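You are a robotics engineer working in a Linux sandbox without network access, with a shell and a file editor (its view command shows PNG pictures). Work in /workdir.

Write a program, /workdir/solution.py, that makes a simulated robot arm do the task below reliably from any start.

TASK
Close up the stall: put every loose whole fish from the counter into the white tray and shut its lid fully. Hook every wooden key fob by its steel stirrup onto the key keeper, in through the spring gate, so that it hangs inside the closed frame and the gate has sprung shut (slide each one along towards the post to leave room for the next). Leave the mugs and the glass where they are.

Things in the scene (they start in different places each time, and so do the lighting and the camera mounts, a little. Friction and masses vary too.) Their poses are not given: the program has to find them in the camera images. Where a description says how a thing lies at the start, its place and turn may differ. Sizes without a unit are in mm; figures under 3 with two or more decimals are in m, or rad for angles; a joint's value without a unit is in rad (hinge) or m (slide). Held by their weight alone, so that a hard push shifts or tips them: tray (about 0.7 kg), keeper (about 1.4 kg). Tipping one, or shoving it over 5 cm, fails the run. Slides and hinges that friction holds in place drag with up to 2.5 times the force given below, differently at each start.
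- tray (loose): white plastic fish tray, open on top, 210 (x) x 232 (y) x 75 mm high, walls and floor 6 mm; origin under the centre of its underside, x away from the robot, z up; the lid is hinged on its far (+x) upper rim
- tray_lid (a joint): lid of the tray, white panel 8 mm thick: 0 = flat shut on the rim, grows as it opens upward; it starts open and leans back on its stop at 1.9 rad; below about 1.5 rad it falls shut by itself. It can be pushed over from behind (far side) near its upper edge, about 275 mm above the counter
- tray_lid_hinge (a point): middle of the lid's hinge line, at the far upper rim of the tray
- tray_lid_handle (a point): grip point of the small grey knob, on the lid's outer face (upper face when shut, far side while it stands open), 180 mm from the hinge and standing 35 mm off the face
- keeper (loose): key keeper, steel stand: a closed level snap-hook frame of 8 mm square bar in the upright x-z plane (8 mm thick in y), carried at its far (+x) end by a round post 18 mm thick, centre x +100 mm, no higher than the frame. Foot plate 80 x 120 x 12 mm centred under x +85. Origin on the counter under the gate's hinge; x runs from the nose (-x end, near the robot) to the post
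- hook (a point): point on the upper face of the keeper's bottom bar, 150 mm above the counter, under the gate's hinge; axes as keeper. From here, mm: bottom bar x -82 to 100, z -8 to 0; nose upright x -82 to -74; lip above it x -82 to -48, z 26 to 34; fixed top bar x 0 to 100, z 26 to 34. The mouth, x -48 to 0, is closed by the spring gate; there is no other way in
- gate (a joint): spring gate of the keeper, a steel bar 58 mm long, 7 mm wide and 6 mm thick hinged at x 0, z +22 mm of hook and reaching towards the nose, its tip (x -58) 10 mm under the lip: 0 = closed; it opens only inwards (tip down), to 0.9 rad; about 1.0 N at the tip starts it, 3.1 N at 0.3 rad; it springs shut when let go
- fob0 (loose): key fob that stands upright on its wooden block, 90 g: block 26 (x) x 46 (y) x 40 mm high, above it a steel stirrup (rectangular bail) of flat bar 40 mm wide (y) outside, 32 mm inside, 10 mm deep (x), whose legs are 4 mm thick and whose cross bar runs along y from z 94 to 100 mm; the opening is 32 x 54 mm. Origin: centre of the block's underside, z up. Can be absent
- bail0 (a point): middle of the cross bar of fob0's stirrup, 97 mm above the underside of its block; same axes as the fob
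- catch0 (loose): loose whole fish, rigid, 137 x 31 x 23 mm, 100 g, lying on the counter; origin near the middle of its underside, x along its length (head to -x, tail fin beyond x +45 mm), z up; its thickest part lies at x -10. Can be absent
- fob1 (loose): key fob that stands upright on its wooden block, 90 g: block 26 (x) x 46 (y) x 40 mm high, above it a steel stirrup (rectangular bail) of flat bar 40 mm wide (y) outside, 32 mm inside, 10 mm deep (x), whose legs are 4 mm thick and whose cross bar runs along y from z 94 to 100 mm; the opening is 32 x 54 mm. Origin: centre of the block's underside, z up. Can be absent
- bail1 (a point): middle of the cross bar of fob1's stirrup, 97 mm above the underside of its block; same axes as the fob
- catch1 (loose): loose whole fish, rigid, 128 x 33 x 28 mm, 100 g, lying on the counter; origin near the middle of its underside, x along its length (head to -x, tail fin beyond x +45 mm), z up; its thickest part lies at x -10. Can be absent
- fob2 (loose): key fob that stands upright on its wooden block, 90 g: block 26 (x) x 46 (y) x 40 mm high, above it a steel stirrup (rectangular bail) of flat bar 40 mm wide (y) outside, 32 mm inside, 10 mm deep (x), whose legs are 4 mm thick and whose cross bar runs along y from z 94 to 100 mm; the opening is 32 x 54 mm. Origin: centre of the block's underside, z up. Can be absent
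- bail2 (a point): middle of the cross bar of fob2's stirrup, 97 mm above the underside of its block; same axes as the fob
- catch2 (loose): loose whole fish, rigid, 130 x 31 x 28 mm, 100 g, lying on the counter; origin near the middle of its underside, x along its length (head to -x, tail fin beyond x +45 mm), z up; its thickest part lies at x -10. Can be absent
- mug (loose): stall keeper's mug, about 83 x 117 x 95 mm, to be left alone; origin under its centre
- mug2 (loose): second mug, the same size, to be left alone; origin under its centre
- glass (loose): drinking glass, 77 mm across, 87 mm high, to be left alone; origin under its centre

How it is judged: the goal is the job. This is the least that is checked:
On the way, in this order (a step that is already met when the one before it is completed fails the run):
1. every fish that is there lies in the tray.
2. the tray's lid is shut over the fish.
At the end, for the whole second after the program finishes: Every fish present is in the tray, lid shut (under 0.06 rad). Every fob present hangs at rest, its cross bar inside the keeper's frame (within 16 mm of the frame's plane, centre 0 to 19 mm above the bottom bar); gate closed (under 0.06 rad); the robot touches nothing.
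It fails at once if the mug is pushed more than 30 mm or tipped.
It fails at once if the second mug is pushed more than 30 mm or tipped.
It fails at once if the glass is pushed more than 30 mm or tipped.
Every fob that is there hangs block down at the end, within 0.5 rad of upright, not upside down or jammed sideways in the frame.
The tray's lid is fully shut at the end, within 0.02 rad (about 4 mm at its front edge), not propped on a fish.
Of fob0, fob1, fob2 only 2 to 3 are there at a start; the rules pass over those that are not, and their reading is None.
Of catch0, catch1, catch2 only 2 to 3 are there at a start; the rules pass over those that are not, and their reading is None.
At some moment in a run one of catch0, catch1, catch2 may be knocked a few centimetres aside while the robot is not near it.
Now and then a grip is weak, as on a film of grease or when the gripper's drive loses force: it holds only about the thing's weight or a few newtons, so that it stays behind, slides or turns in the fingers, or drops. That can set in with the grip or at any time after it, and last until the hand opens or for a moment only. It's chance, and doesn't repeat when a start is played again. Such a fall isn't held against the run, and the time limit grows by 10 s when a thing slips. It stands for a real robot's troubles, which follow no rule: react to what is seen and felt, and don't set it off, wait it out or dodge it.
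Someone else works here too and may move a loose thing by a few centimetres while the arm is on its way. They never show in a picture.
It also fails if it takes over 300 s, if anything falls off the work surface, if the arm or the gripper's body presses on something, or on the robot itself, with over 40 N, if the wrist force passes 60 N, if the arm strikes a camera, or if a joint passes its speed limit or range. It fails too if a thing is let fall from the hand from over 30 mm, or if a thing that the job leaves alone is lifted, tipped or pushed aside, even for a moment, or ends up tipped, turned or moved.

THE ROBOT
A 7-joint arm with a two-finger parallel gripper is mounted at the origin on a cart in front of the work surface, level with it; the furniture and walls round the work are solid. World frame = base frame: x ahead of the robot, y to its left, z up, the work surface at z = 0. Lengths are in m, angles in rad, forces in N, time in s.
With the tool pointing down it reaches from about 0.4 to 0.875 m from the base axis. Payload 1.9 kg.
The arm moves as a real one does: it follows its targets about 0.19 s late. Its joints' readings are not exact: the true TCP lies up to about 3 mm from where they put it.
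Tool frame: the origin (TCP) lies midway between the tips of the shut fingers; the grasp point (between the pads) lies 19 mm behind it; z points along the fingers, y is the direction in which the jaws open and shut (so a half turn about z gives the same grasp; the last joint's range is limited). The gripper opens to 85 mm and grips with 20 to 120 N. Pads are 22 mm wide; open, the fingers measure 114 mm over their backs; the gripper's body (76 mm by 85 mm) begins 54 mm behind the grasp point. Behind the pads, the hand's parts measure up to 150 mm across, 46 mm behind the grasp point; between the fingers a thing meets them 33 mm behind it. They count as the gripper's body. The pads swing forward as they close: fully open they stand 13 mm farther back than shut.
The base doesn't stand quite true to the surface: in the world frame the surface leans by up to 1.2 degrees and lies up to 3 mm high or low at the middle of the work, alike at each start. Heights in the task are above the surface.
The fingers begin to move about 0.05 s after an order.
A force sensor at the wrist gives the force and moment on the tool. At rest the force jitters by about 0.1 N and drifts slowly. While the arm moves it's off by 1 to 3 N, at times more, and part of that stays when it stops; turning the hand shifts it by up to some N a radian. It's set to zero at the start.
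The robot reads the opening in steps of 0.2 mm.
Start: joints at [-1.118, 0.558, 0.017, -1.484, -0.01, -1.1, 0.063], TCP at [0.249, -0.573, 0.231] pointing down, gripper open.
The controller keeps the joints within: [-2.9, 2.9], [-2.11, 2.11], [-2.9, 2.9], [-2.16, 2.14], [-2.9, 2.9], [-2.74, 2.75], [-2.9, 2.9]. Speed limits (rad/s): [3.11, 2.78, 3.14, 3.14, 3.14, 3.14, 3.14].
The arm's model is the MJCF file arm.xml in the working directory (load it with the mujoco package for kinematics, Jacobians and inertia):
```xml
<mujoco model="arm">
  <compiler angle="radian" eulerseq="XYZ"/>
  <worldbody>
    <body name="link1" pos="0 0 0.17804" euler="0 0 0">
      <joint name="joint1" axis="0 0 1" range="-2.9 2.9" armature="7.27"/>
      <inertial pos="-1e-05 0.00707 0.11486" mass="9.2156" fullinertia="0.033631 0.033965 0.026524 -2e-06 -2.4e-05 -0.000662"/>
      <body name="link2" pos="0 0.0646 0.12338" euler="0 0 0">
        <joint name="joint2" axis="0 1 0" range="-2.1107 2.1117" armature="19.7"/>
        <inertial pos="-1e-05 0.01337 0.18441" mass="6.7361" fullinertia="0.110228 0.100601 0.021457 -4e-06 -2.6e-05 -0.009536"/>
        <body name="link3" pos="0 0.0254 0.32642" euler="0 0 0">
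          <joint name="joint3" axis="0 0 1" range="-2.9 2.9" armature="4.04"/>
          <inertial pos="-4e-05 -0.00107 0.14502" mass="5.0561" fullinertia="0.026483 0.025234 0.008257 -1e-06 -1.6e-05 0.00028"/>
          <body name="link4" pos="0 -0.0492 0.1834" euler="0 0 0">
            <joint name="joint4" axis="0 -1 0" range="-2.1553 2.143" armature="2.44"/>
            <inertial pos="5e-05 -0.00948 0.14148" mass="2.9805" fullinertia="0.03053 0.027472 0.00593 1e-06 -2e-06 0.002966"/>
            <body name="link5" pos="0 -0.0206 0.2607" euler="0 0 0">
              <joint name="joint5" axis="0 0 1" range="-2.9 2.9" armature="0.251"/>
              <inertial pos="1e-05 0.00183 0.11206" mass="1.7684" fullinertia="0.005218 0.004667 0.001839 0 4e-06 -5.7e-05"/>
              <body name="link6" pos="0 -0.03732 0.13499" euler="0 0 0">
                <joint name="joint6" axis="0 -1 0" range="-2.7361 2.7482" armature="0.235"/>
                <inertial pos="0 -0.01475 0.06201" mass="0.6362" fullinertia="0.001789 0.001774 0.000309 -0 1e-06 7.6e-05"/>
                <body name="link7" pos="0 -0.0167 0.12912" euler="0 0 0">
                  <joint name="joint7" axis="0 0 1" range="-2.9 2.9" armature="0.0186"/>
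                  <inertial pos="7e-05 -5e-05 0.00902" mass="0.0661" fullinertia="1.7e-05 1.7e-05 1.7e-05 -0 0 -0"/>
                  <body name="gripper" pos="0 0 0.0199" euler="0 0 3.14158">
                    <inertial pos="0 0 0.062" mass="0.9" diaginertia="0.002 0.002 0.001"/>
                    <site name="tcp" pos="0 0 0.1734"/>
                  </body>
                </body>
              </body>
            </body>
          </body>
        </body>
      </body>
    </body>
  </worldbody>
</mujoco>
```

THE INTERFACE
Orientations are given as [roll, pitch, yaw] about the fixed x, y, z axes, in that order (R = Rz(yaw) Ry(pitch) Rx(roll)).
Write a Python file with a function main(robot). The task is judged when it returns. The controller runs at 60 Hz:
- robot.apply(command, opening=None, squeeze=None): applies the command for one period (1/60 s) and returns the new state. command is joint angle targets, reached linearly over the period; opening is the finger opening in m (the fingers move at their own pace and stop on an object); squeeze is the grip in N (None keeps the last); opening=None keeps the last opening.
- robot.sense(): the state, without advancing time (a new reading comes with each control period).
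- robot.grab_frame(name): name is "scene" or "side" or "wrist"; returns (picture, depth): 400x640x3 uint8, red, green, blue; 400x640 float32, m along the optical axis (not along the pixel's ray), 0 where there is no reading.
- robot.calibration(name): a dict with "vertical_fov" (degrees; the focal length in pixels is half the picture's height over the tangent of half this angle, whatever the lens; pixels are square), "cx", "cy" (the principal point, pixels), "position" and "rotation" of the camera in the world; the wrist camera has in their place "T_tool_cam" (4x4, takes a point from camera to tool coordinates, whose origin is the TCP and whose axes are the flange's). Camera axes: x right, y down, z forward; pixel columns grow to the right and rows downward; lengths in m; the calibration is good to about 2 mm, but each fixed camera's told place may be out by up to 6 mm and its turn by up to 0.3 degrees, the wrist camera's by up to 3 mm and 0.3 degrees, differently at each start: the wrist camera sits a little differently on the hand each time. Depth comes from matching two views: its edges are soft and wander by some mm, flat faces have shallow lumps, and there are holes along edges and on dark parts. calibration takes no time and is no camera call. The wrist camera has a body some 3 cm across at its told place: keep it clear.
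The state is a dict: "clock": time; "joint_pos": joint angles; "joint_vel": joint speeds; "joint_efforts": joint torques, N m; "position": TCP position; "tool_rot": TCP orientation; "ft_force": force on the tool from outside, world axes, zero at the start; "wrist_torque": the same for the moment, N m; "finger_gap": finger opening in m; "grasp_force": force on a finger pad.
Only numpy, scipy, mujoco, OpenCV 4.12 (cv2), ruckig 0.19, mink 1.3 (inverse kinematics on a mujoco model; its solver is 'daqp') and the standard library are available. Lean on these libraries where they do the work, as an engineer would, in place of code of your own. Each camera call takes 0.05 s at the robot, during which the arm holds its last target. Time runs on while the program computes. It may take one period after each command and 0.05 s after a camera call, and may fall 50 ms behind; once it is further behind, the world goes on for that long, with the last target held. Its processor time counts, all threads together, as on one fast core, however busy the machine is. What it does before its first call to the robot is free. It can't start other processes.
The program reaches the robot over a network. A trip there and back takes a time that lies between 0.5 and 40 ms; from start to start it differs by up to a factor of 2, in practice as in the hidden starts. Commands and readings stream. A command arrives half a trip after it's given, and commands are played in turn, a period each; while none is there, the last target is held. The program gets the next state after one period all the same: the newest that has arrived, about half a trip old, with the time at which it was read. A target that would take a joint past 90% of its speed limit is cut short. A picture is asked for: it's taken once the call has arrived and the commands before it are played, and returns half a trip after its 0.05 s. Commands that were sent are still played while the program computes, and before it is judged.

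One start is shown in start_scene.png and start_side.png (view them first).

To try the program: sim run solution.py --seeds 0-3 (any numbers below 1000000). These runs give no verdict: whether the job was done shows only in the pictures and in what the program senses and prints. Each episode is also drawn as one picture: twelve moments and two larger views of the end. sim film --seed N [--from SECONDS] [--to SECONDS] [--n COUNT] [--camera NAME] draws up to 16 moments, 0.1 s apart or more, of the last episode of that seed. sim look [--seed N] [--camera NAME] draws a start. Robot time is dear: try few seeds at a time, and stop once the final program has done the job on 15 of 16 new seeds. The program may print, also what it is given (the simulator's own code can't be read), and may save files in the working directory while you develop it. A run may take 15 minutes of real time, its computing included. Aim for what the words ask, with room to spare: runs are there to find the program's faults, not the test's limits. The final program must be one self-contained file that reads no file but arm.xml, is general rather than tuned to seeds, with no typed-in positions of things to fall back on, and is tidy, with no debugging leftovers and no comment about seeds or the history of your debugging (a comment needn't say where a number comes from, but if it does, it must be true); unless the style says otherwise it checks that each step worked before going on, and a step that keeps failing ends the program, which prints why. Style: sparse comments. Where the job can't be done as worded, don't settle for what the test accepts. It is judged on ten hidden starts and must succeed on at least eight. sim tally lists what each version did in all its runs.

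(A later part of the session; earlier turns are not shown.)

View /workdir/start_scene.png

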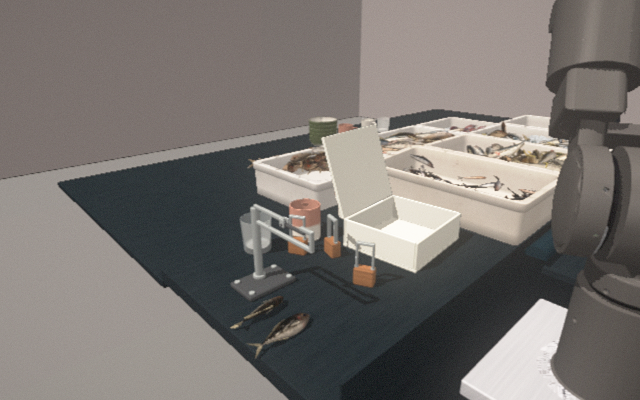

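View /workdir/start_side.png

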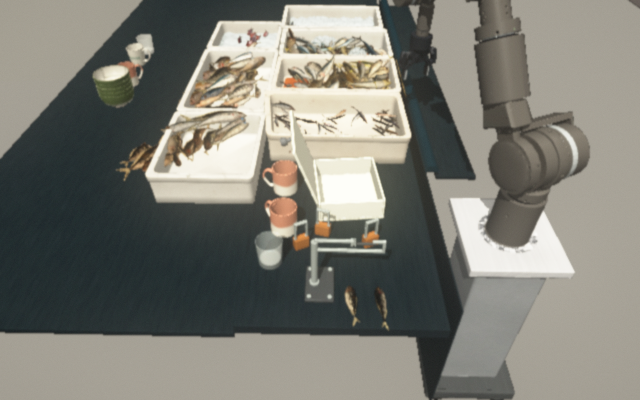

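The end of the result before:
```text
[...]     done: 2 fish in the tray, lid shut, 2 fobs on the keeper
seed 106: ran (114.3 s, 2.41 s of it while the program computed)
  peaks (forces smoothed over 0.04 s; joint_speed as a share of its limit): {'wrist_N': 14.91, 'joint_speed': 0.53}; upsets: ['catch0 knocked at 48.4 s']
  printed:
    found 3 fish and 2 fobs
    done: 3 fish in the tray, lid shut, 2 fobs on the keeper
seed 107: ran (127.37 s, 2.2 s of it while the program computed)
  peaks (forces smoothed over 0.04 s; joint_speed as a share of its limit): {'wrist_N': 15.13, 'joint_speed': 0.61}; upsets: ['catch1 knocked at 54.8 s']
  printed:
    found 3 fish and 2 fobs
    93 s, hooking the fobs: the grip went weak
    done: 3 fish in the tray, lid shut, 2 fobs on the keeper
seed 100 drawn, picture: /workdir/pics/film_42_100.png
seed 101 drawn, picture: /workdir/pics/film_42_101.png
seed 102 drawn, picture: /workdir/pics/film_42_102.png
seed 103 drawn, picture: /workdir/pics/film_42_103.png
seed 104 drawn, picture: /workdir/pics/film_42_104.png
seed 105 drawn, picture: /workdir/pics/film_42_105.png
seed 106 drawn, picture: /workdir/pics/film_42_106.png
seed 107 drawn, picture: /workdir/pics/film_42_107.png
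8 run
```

```bash
cd /workdir; sim run solution.py --seeds 108-115; python -c "
import cv2,glob,numpy as np
for name,seeds in (('a',range(100,108)),('b',range(108,116))):
  t=[cv2.resize(cv2.imread(sorted(glob.glob(f'pics/film_*_{s}.png'))[-1])[675:],(900,338),interpolation=cv2.INTER_AREA) for s in seeds]
  for a,s in zip(t,seeds): cv2.putText(a,str(s),(5,330),0,.8,(0,255,255),2)
  cv2.imwrite(f'pics/{name}.png',np.vstack([np.hstack(t[k:k+2]) for k in range(0,8,2)]))"
```

View /workdir/pics/a.png

View /workdir/pics/b.png

```text
seed 108: ran (118.96 s, 2.12 s of it while the program computed)
  peaks (forces smoothed over 0.04 s; joint_speed as a share of its limit): {'wrist_N': 15.58, 'joint_speed': 0.55}; upsets: ['catch0 was moved 27 mm at 6.8 s', 'catch1 knocked at 57.6 s']
  printed:
    found 3 fish and 2 fobs
    done: 3 fish in the tray, lid shut, 2 fobs on the keeper
seed 109: ran (132.51 s, 2.62 s of it while the program computed)
  peaks (forces smoothed over 0.04 s; joint_speed as a share of its limit): {'wrist_N': 14.75, 'joint_speed': 0.5}
  printed:
    found 3 fish and 3 fobs
    done: 3 fish in the tray, lid shut, 3 fobs on the keeper
seed 110: ran (164.58 s, 2.77 s of it while the program computed)
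  peaks (forces smoothed over 0.04 s; joint_speed as a share of its limit): {'wrist_N': 14.01, 'joint_speed': 0.48}; upsets: ['catch1 knocked at 52.1 s']
  printed:
    found 3 fish and 2 fobs
    114 s, hooking the fobs: the hand ran into something
    124 s, hooking the fobs: the fingers closed to 16 mm
    135 s, hooking the fobs: only 1 of 2 fobs hang, and no other is in sight
    145 s, hooking the fobs: only 1 of 2 fobs hang, and no other is in sight
    154 s, hooking the fobs: only 1 of 2 fobs hang, and no other is in sight
    163 s, hooking the fobs: only 1 of 2 fobs hang, and no other is in sight
    stopped: hooking the fobs failed 6 times in a row, last because only 1 of 2 fobs hang, and no other is in sight
seed 111: ran (114.59 s, 2.41 s of it while the program computed)
  peaks (forces smoothed over 0.04 s; joint_speed as a share of its limit): {'wrist_N': 13.69, 'joint_speed': 0.46}; upsets: ['catch0 knocked at 13.7 s']
  printed:
    found 3 fish and 2 fobs
    done: 3 fish in the tray, lid shut, 2 fobs on the keeper
seed 112: ran (128.62 s, 2.56 s of it while the program computed)
  peaks (forces smoothed over 0.04 s; joint_speed as a share of its limit): {'wrist_N': 15.28, 'joint_speed': 0.5}; upsets: ['catch0 knocked at 57.4 s']
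  printed:
    found 3 fish and 3 fobs
    done: 3 fish in the tray, lid shut, 3 fobs on the keeper
seed 113: ran (100.4 s, 1.75 s of it while the program computed)
  peaks (forces smoothed over 0.04 s; joint_speed as a share of its limit): {'wrist_N': 14.87, 'joint_speed': 0.53}
  printed:
    found 2 fish and 2 fobs
    done: 2 fish in the tray, lid shut, 2 fobs on the keeper
seed 114: ran (129.19 s, 2.46 s of it while the program computed)
  peaks (forces smoothed over 0.04 s; joint_speed as a share of its limit): {'wrist_N': 14.67, 'joint_speed': 0.5}; upsets: ['catch0 knocked at 11.3 s']
  printed:
    found 3 fish and 3 fobs
    done: 3 fish in the tray, lid shut, 3 fobs on the keeper
seed 115: stopped at 25.22 s: the force at the wrist passed 60 N (25.22 s, 0.85 s of it while the program computed)
  peaks (forces smoothed over 0.04 s; joint_speed as a share of its limit): {'wrist_N': 60.37, 'joint_speed': 0.49}
  printed:
    found 2 fish and 3 fobs
seed 108 drawn, picture: /workdir/pics/film_50_108.png
seed 109 drawn, picture: /workdir/pics/film_50_109.png
seed 110 drawn, picture: /workdir/pics/film_50_110.png
seed 111 drawn, picture: /workdir/pics/film_50_111.png
seed 112 drawn, picture: /workdir/pics/film_50_112.png
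seed 113 drawn, picture: /workdir/pics/film_50_113.png
seed 114 drawn, picture: /workdir/pics/film_50_114.png
seed 115 drawn, picture: /workdir/pics/film_50_115.png
8 run
```

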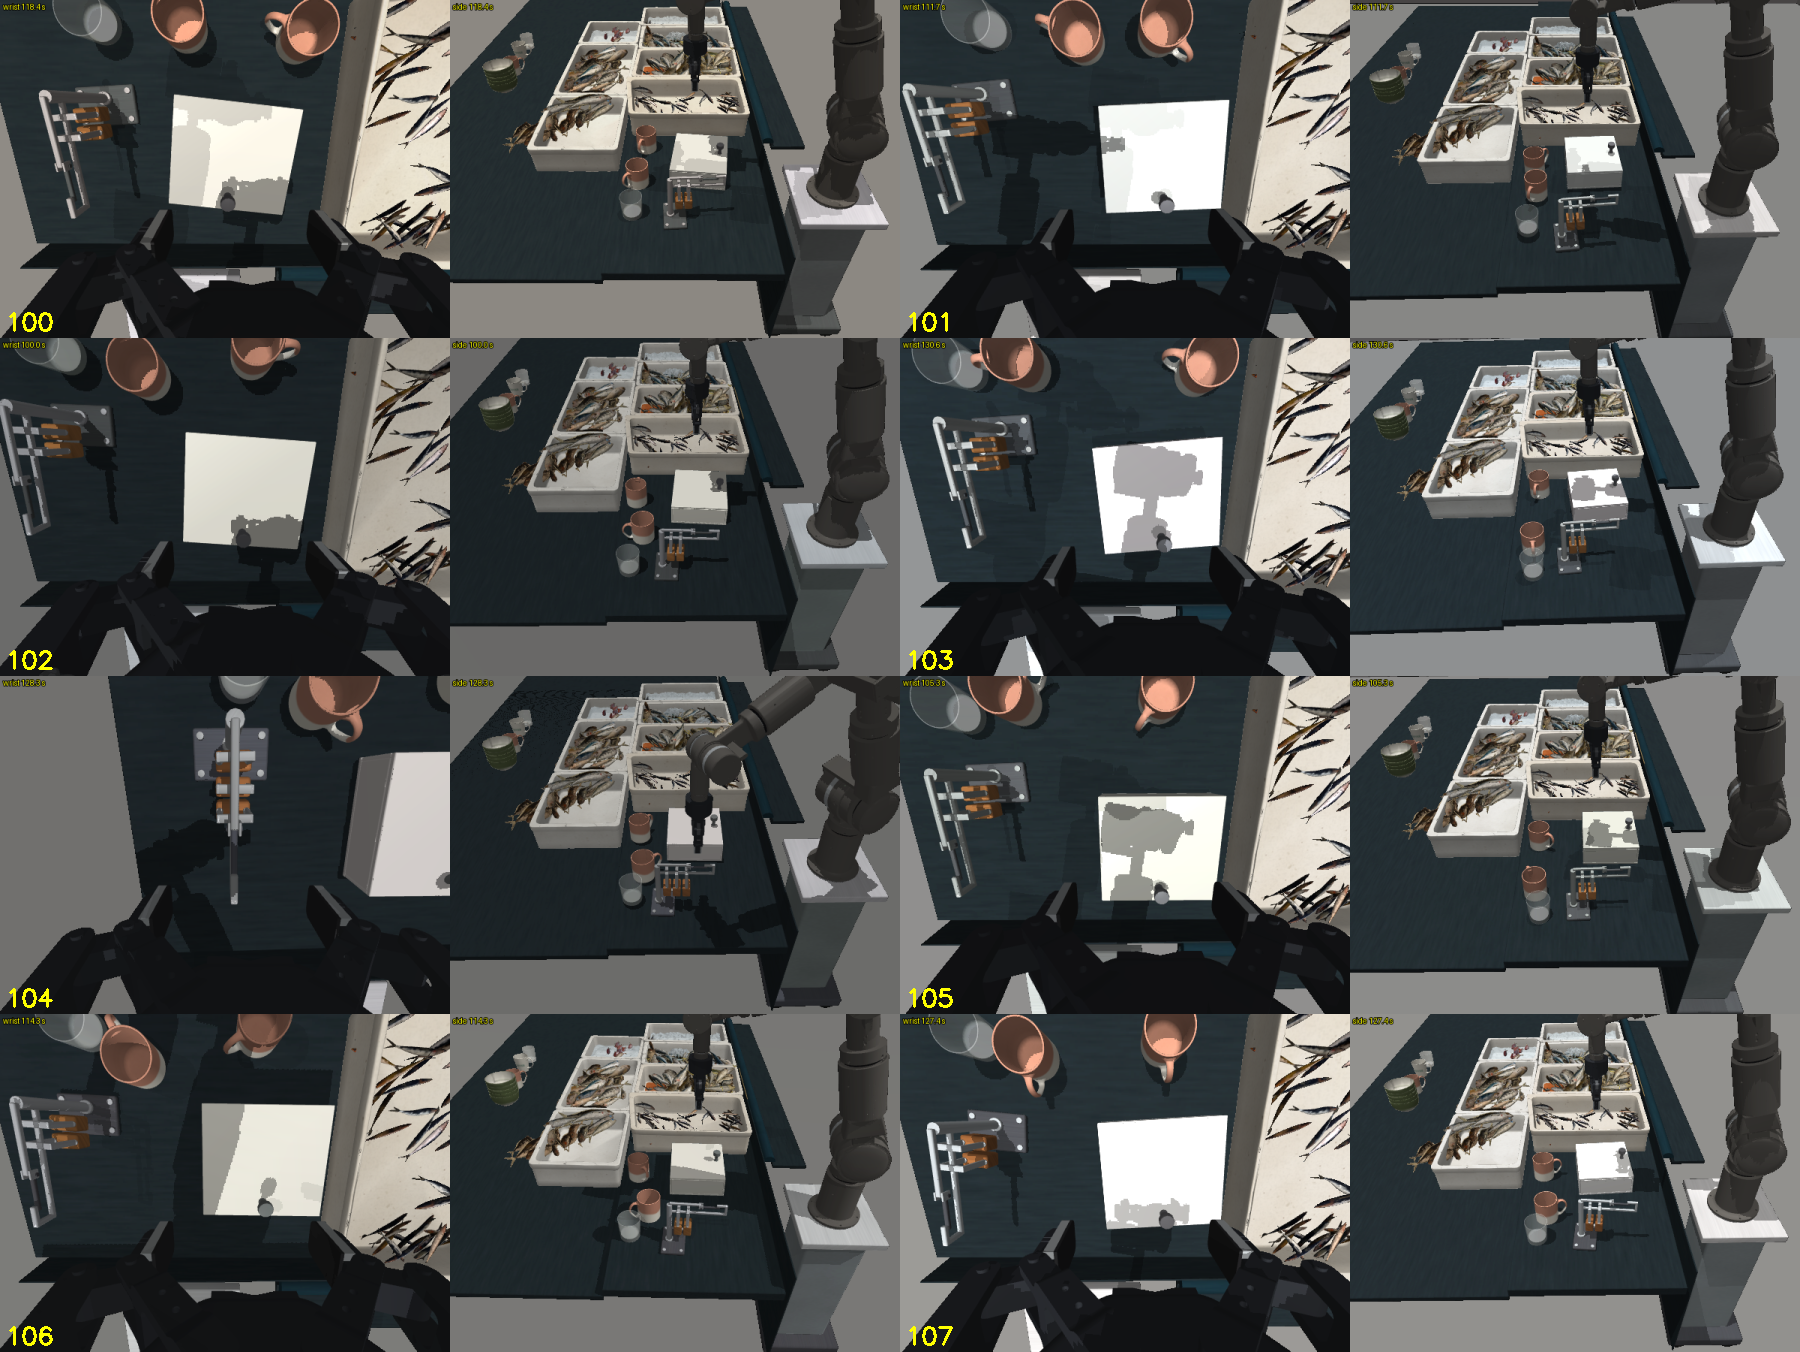

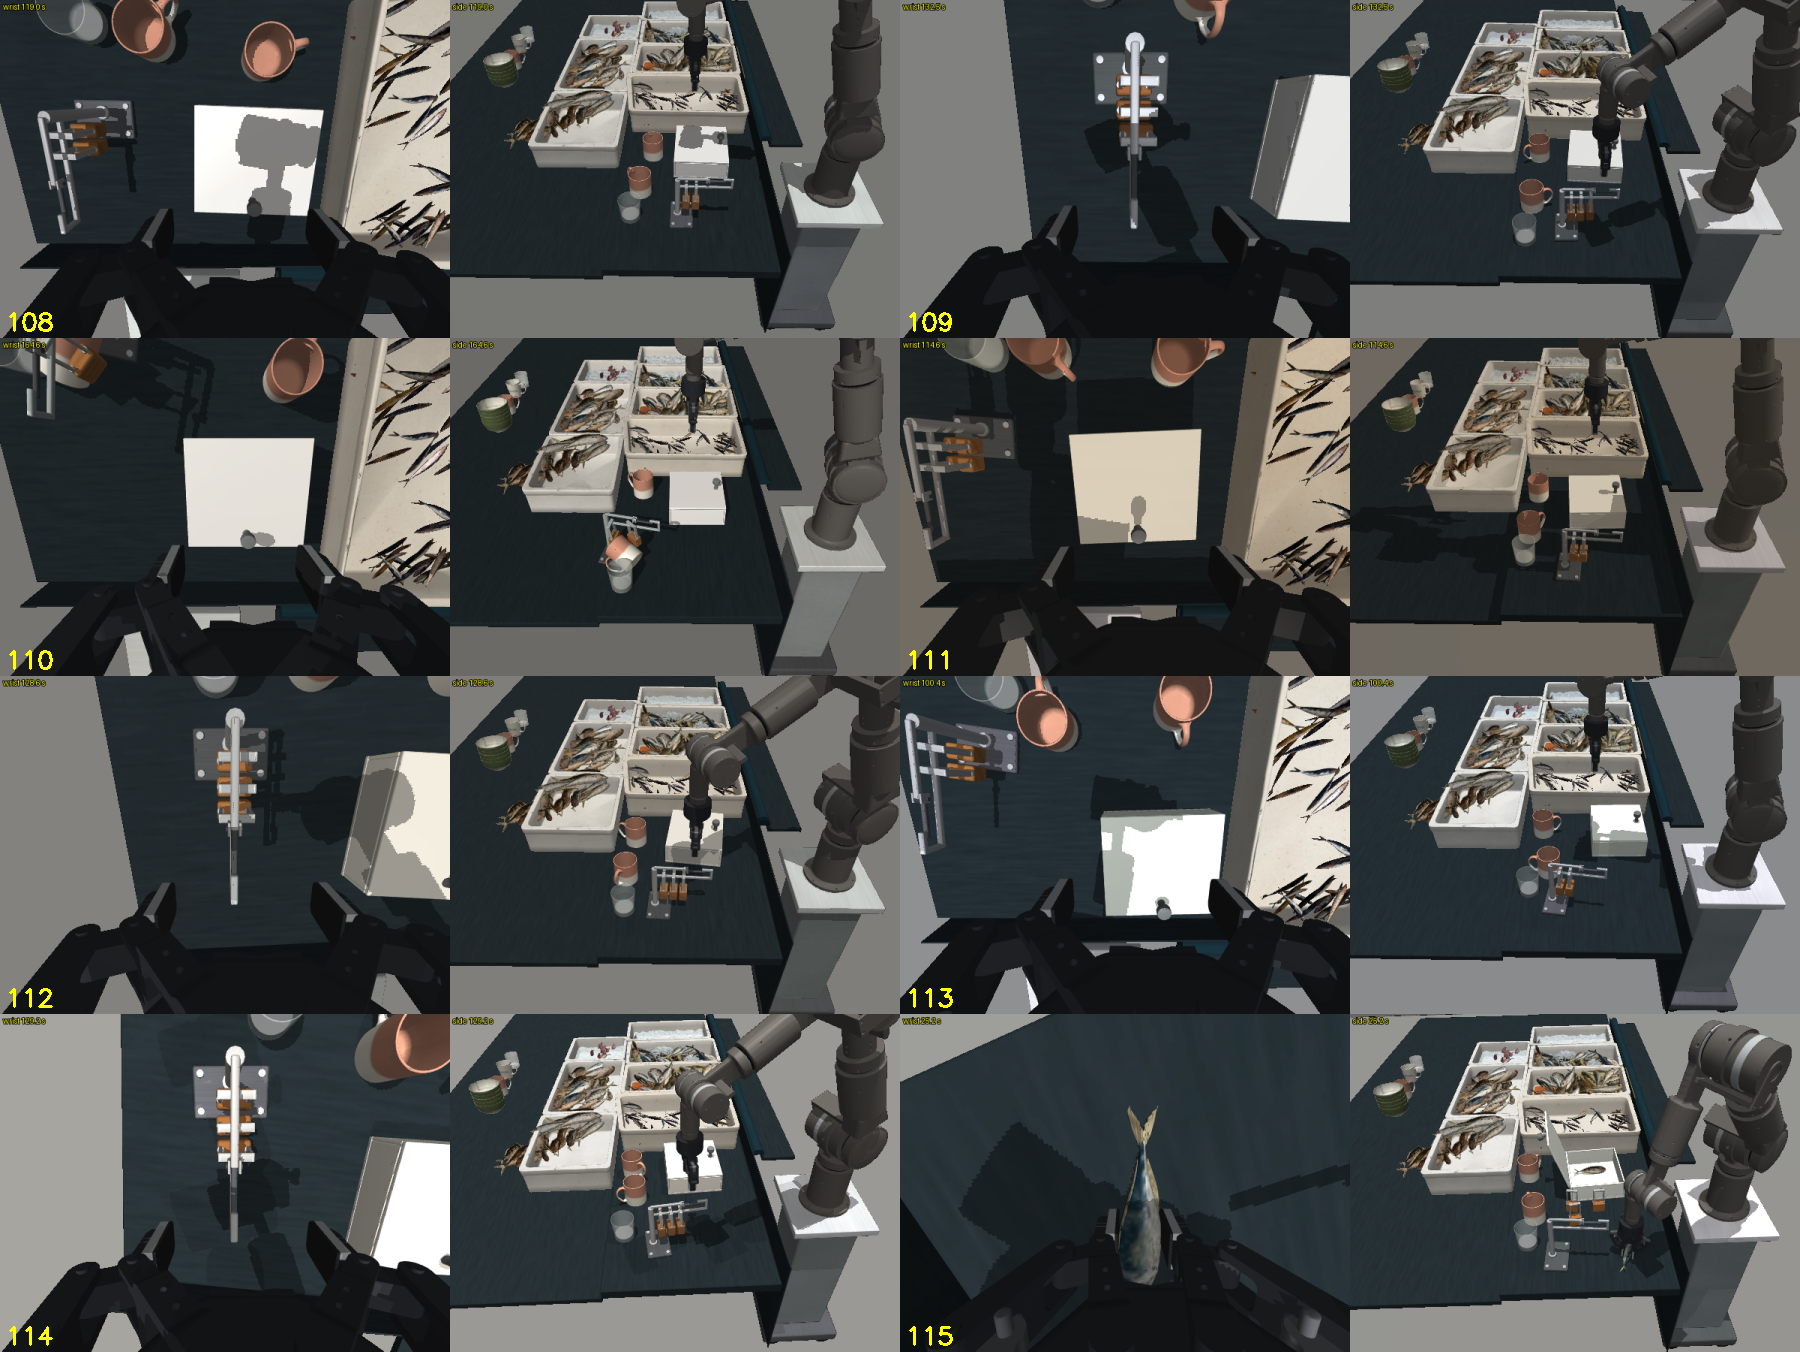

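```bash
cd /workdir; sim film --seed 110 --from 104 --to 116 --n 16 --camera wrist; cp $(ls -t pics/part_*_110.png | head -1) pics/a.png; sim film --seed 115 --from 23.6 --to 25.3 --n 12 --camera scene; cp $(ls -t pics/part_*_115.png | head -1) pics/b.png
```

View /workdir/pics/a.png

View /workdir/pics/b.png

```text
picture: /workdir/pics/part_4_110.png
picture: /workdir/pics/part_5_115.png
```

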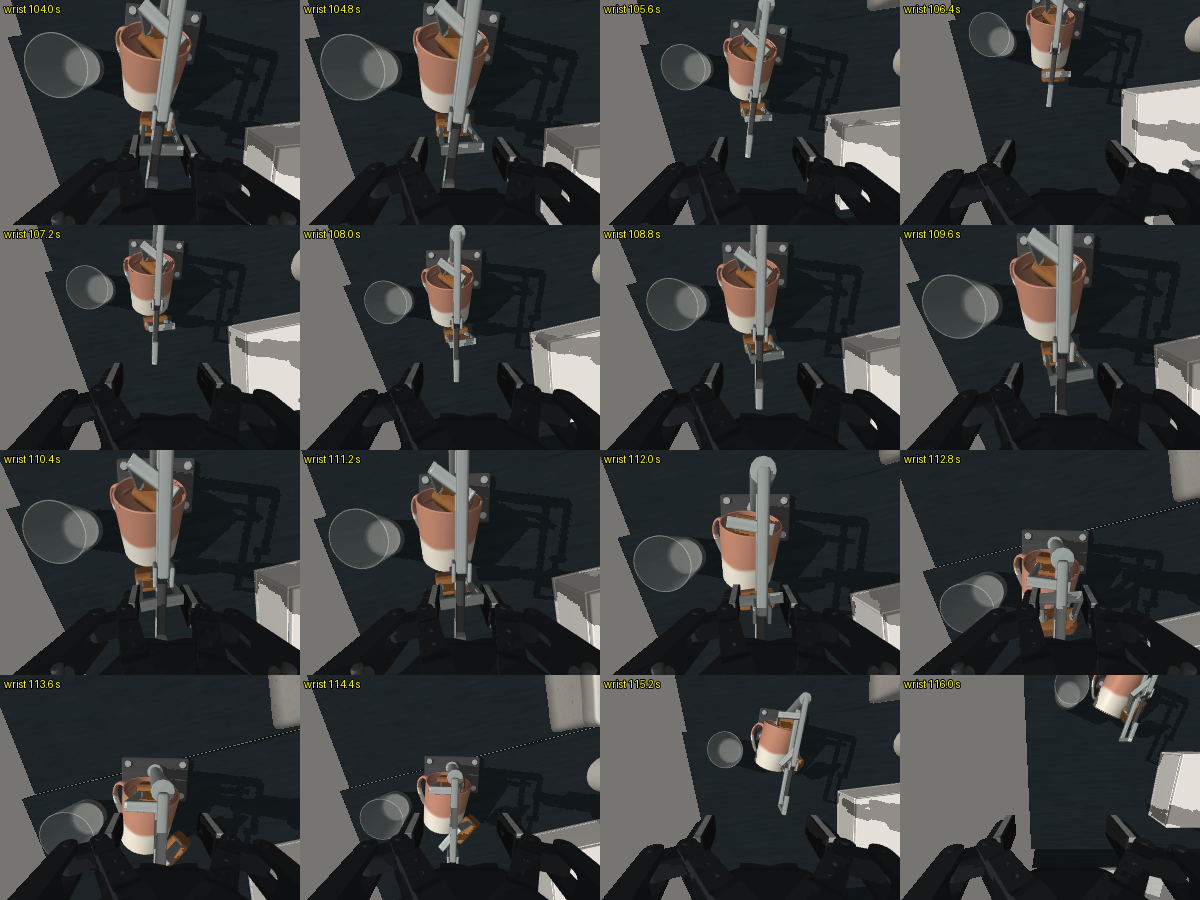

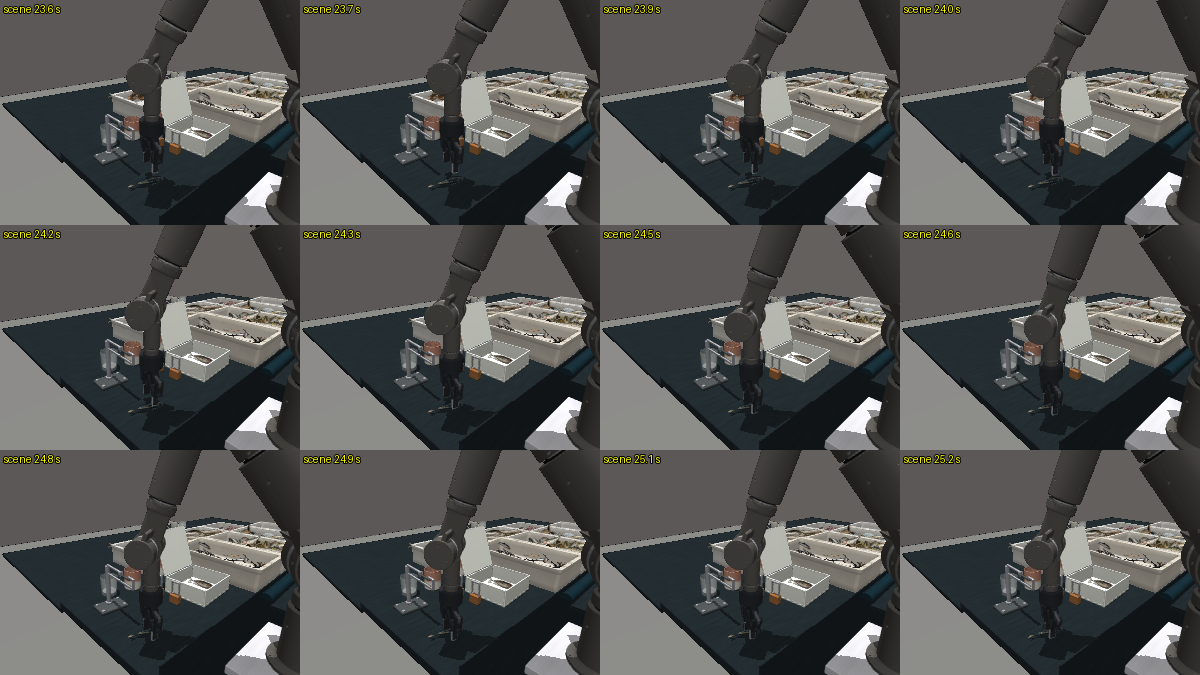

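```bash
cd /workdir; sim film --seed 110 --from 66 --to 104 --n 16 --camera side; cp $(ls -t pics/part_*_110.png | head -1) pics/a.png; sim film --seed 110 --from 66 --to 104 --n 16 --camera wrist; cp $(ls -t pics/part_*_110.png | head -1) pics/b.png
```

View /workdir/pics/b.png

```text
picture: /workdir/pics/part_6_110.png
picture: /workdir/pics/part_7_110.png
```

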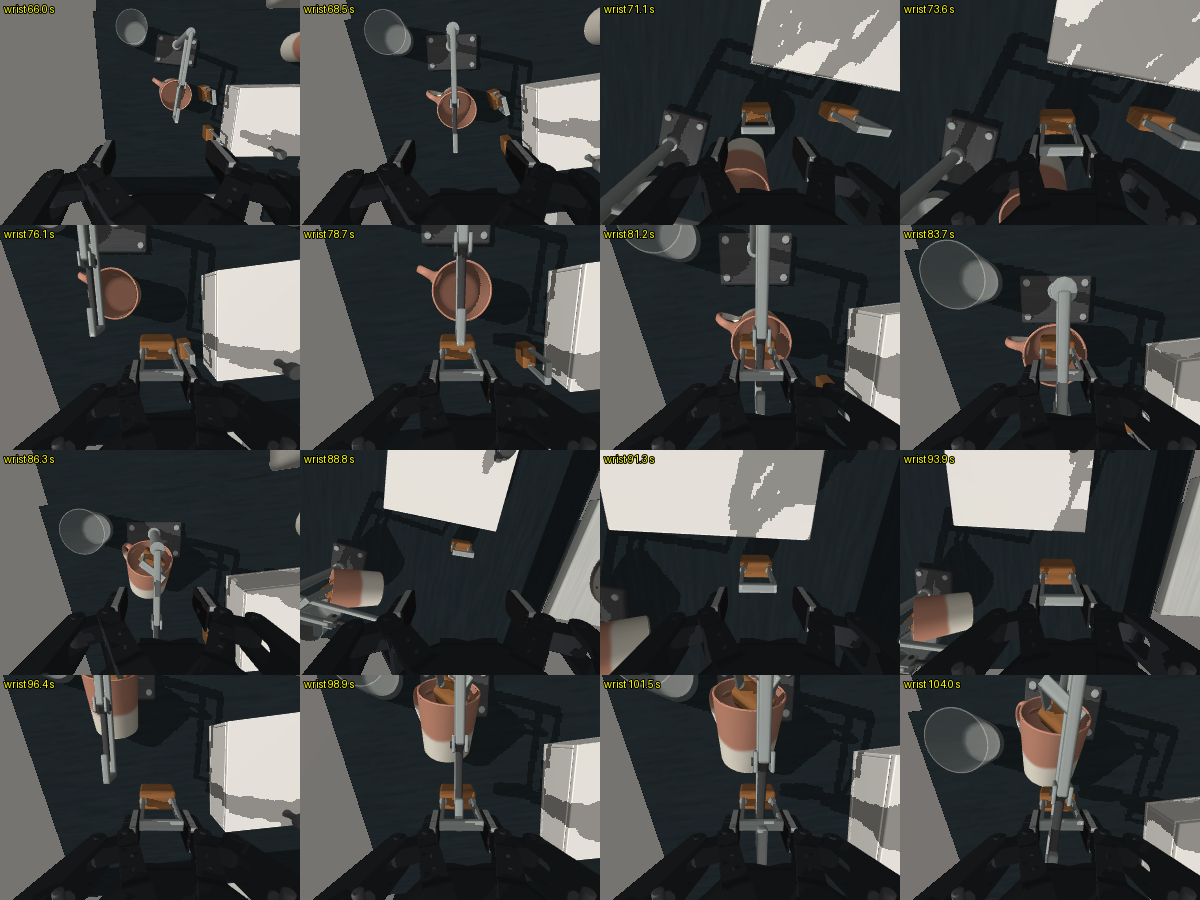

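```bash
cd /workdir; sim look --seed 110 --camera scene; cp pics/look_110.png pics/l110s.png; for s in 110 $(seq 200 258); do sim look --seed $s --camera side >/dev/null; done; python -c "
import cv2,numpy as np
S=[110]+list(range(200,259));t=[]
for s in S:
  a=cv2.imread(f'pics/look_{s}.png')[130:340,220:420].copy();cv2.putText(a,str(s),(3,205),0,.5,(0,255,255));t.append(a)
cv2.imwrite('pics/a.png',np.vstack([np.hstack(t[k:k+10]) for k in range(0,60,10)]))
cv2.imwrite('pics/b.png',cv2.resize(np.hstack([cv2.imread('pics/l110s.png')[110:360,150:470],cv2.imread('pics/look_110.png')[100:350,150:470]]),None,fx=2,fy=2,interpolation=cv2.INTER_CUBIC))"
```

View /workdir/pics/b.png

View /workdir/pics/a.png

```text
picture: /workdir/pics/look_7.png
cp: cannot stat 'pics/look_110.png': No such file or directory
[ WARN:0@0.010] global loadsave.cpp:275 findDecoder imread_('pics/look_110.png'): can't open/read file: check file path/integrity
Traceback (most recent call last):
  File "<string>", line 5, in <module>
    a=cv2.imread(f'pics/look_{s}.png')[130:340,220:420].copy();cv2.putText(a,str(s),(3,205),0,.5,(0,255,255));t.append(a)
      ~~~~~~~~~~~~~~~~~~~~~~~~~~~~~~~~^^^^^^^^^^^^^^^^^
TypeError: 'NoneType' object is not subscriptable
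```

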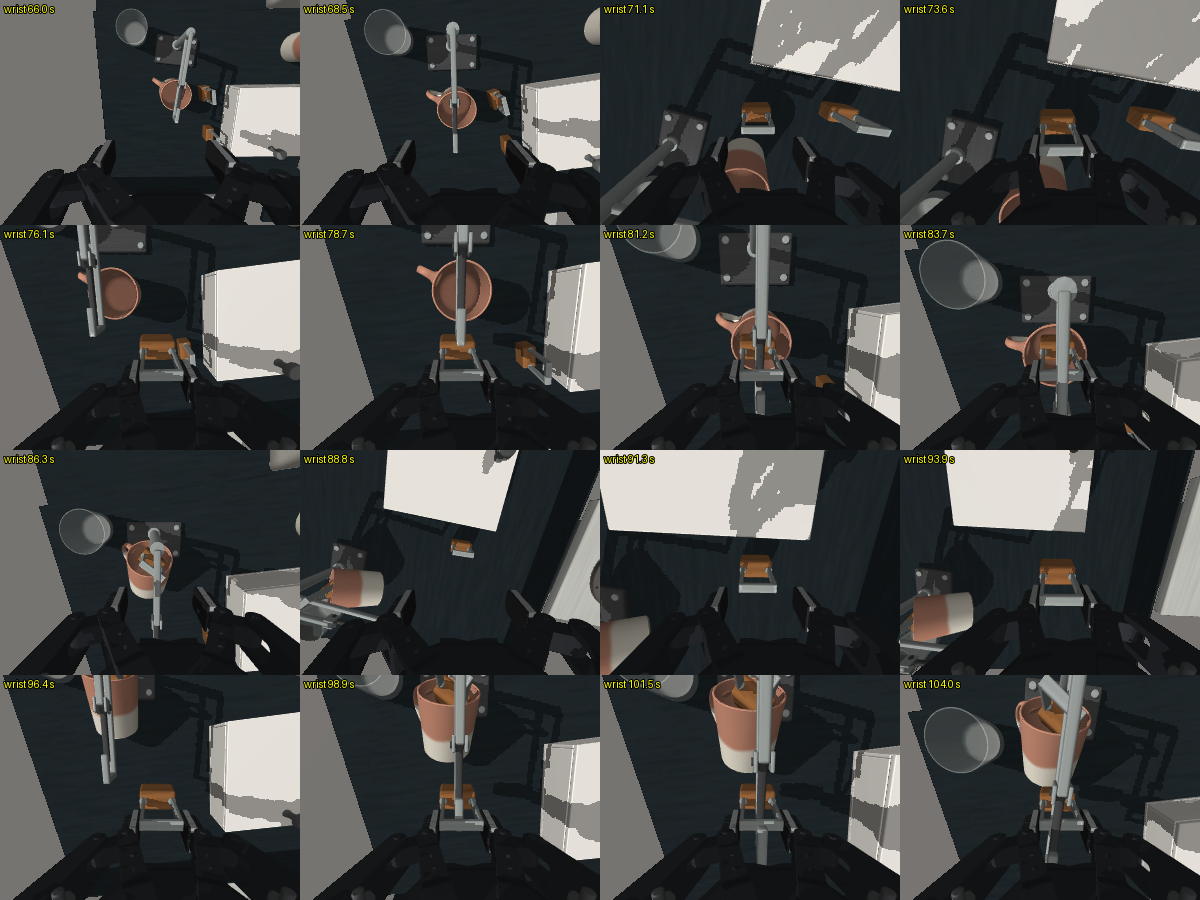

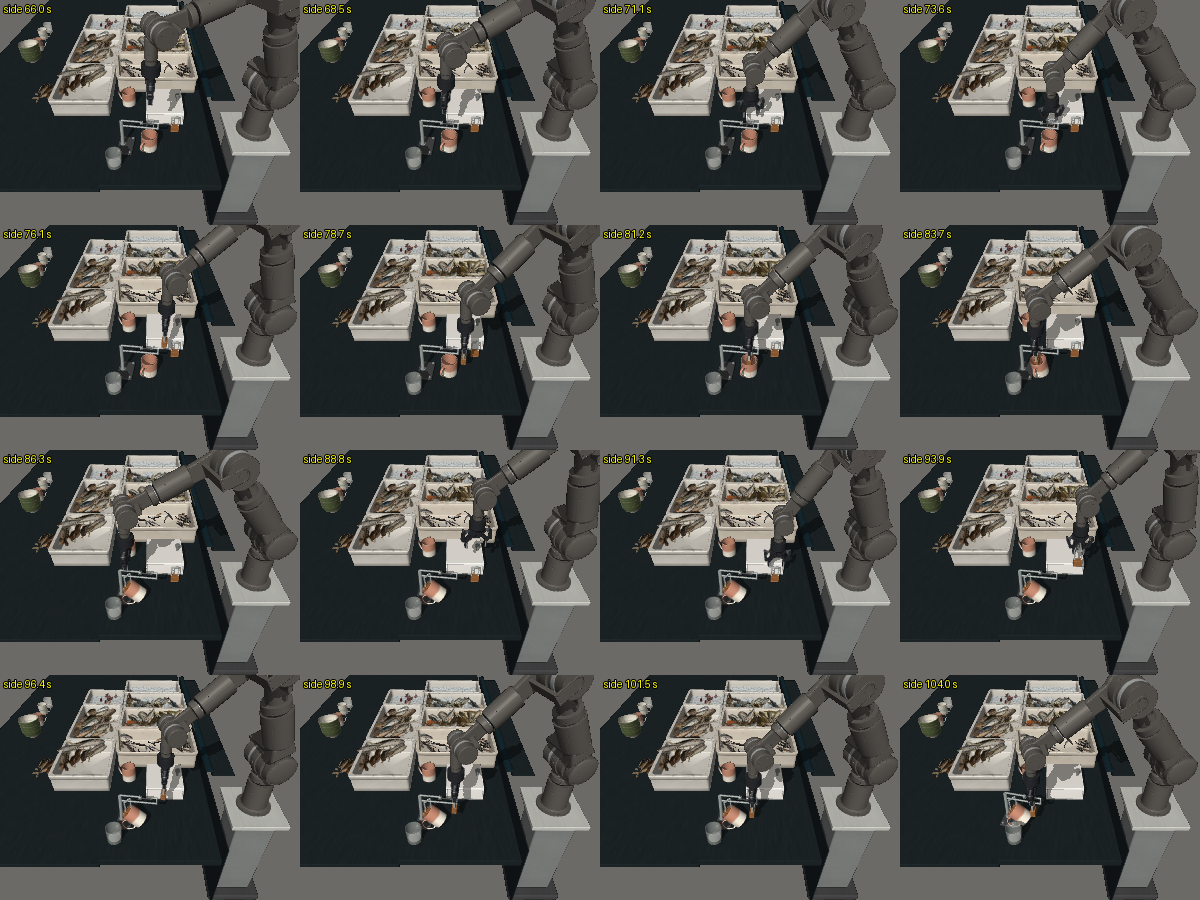

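```bash
cd /workdir; ls pics/look_* | wc -l; python -c "
import cv2,numpy as np
S=[110]+list(range(200,259));t=[]
for k,s in enumerate(S):
  a=cv2.imread(f'pics/look_{8+k}.png')[130:340,220:420].copy();cv2.putText(a,str(s),(3,205),0,.5,(0,255,255));t.append(a)
cv2.imwrite('pics/a.png',np.vstack([np.hstack(t[k:k+10]) for k in range(0,60,10)]))"
```

View /workdir/pics/a.png

```text
67
```

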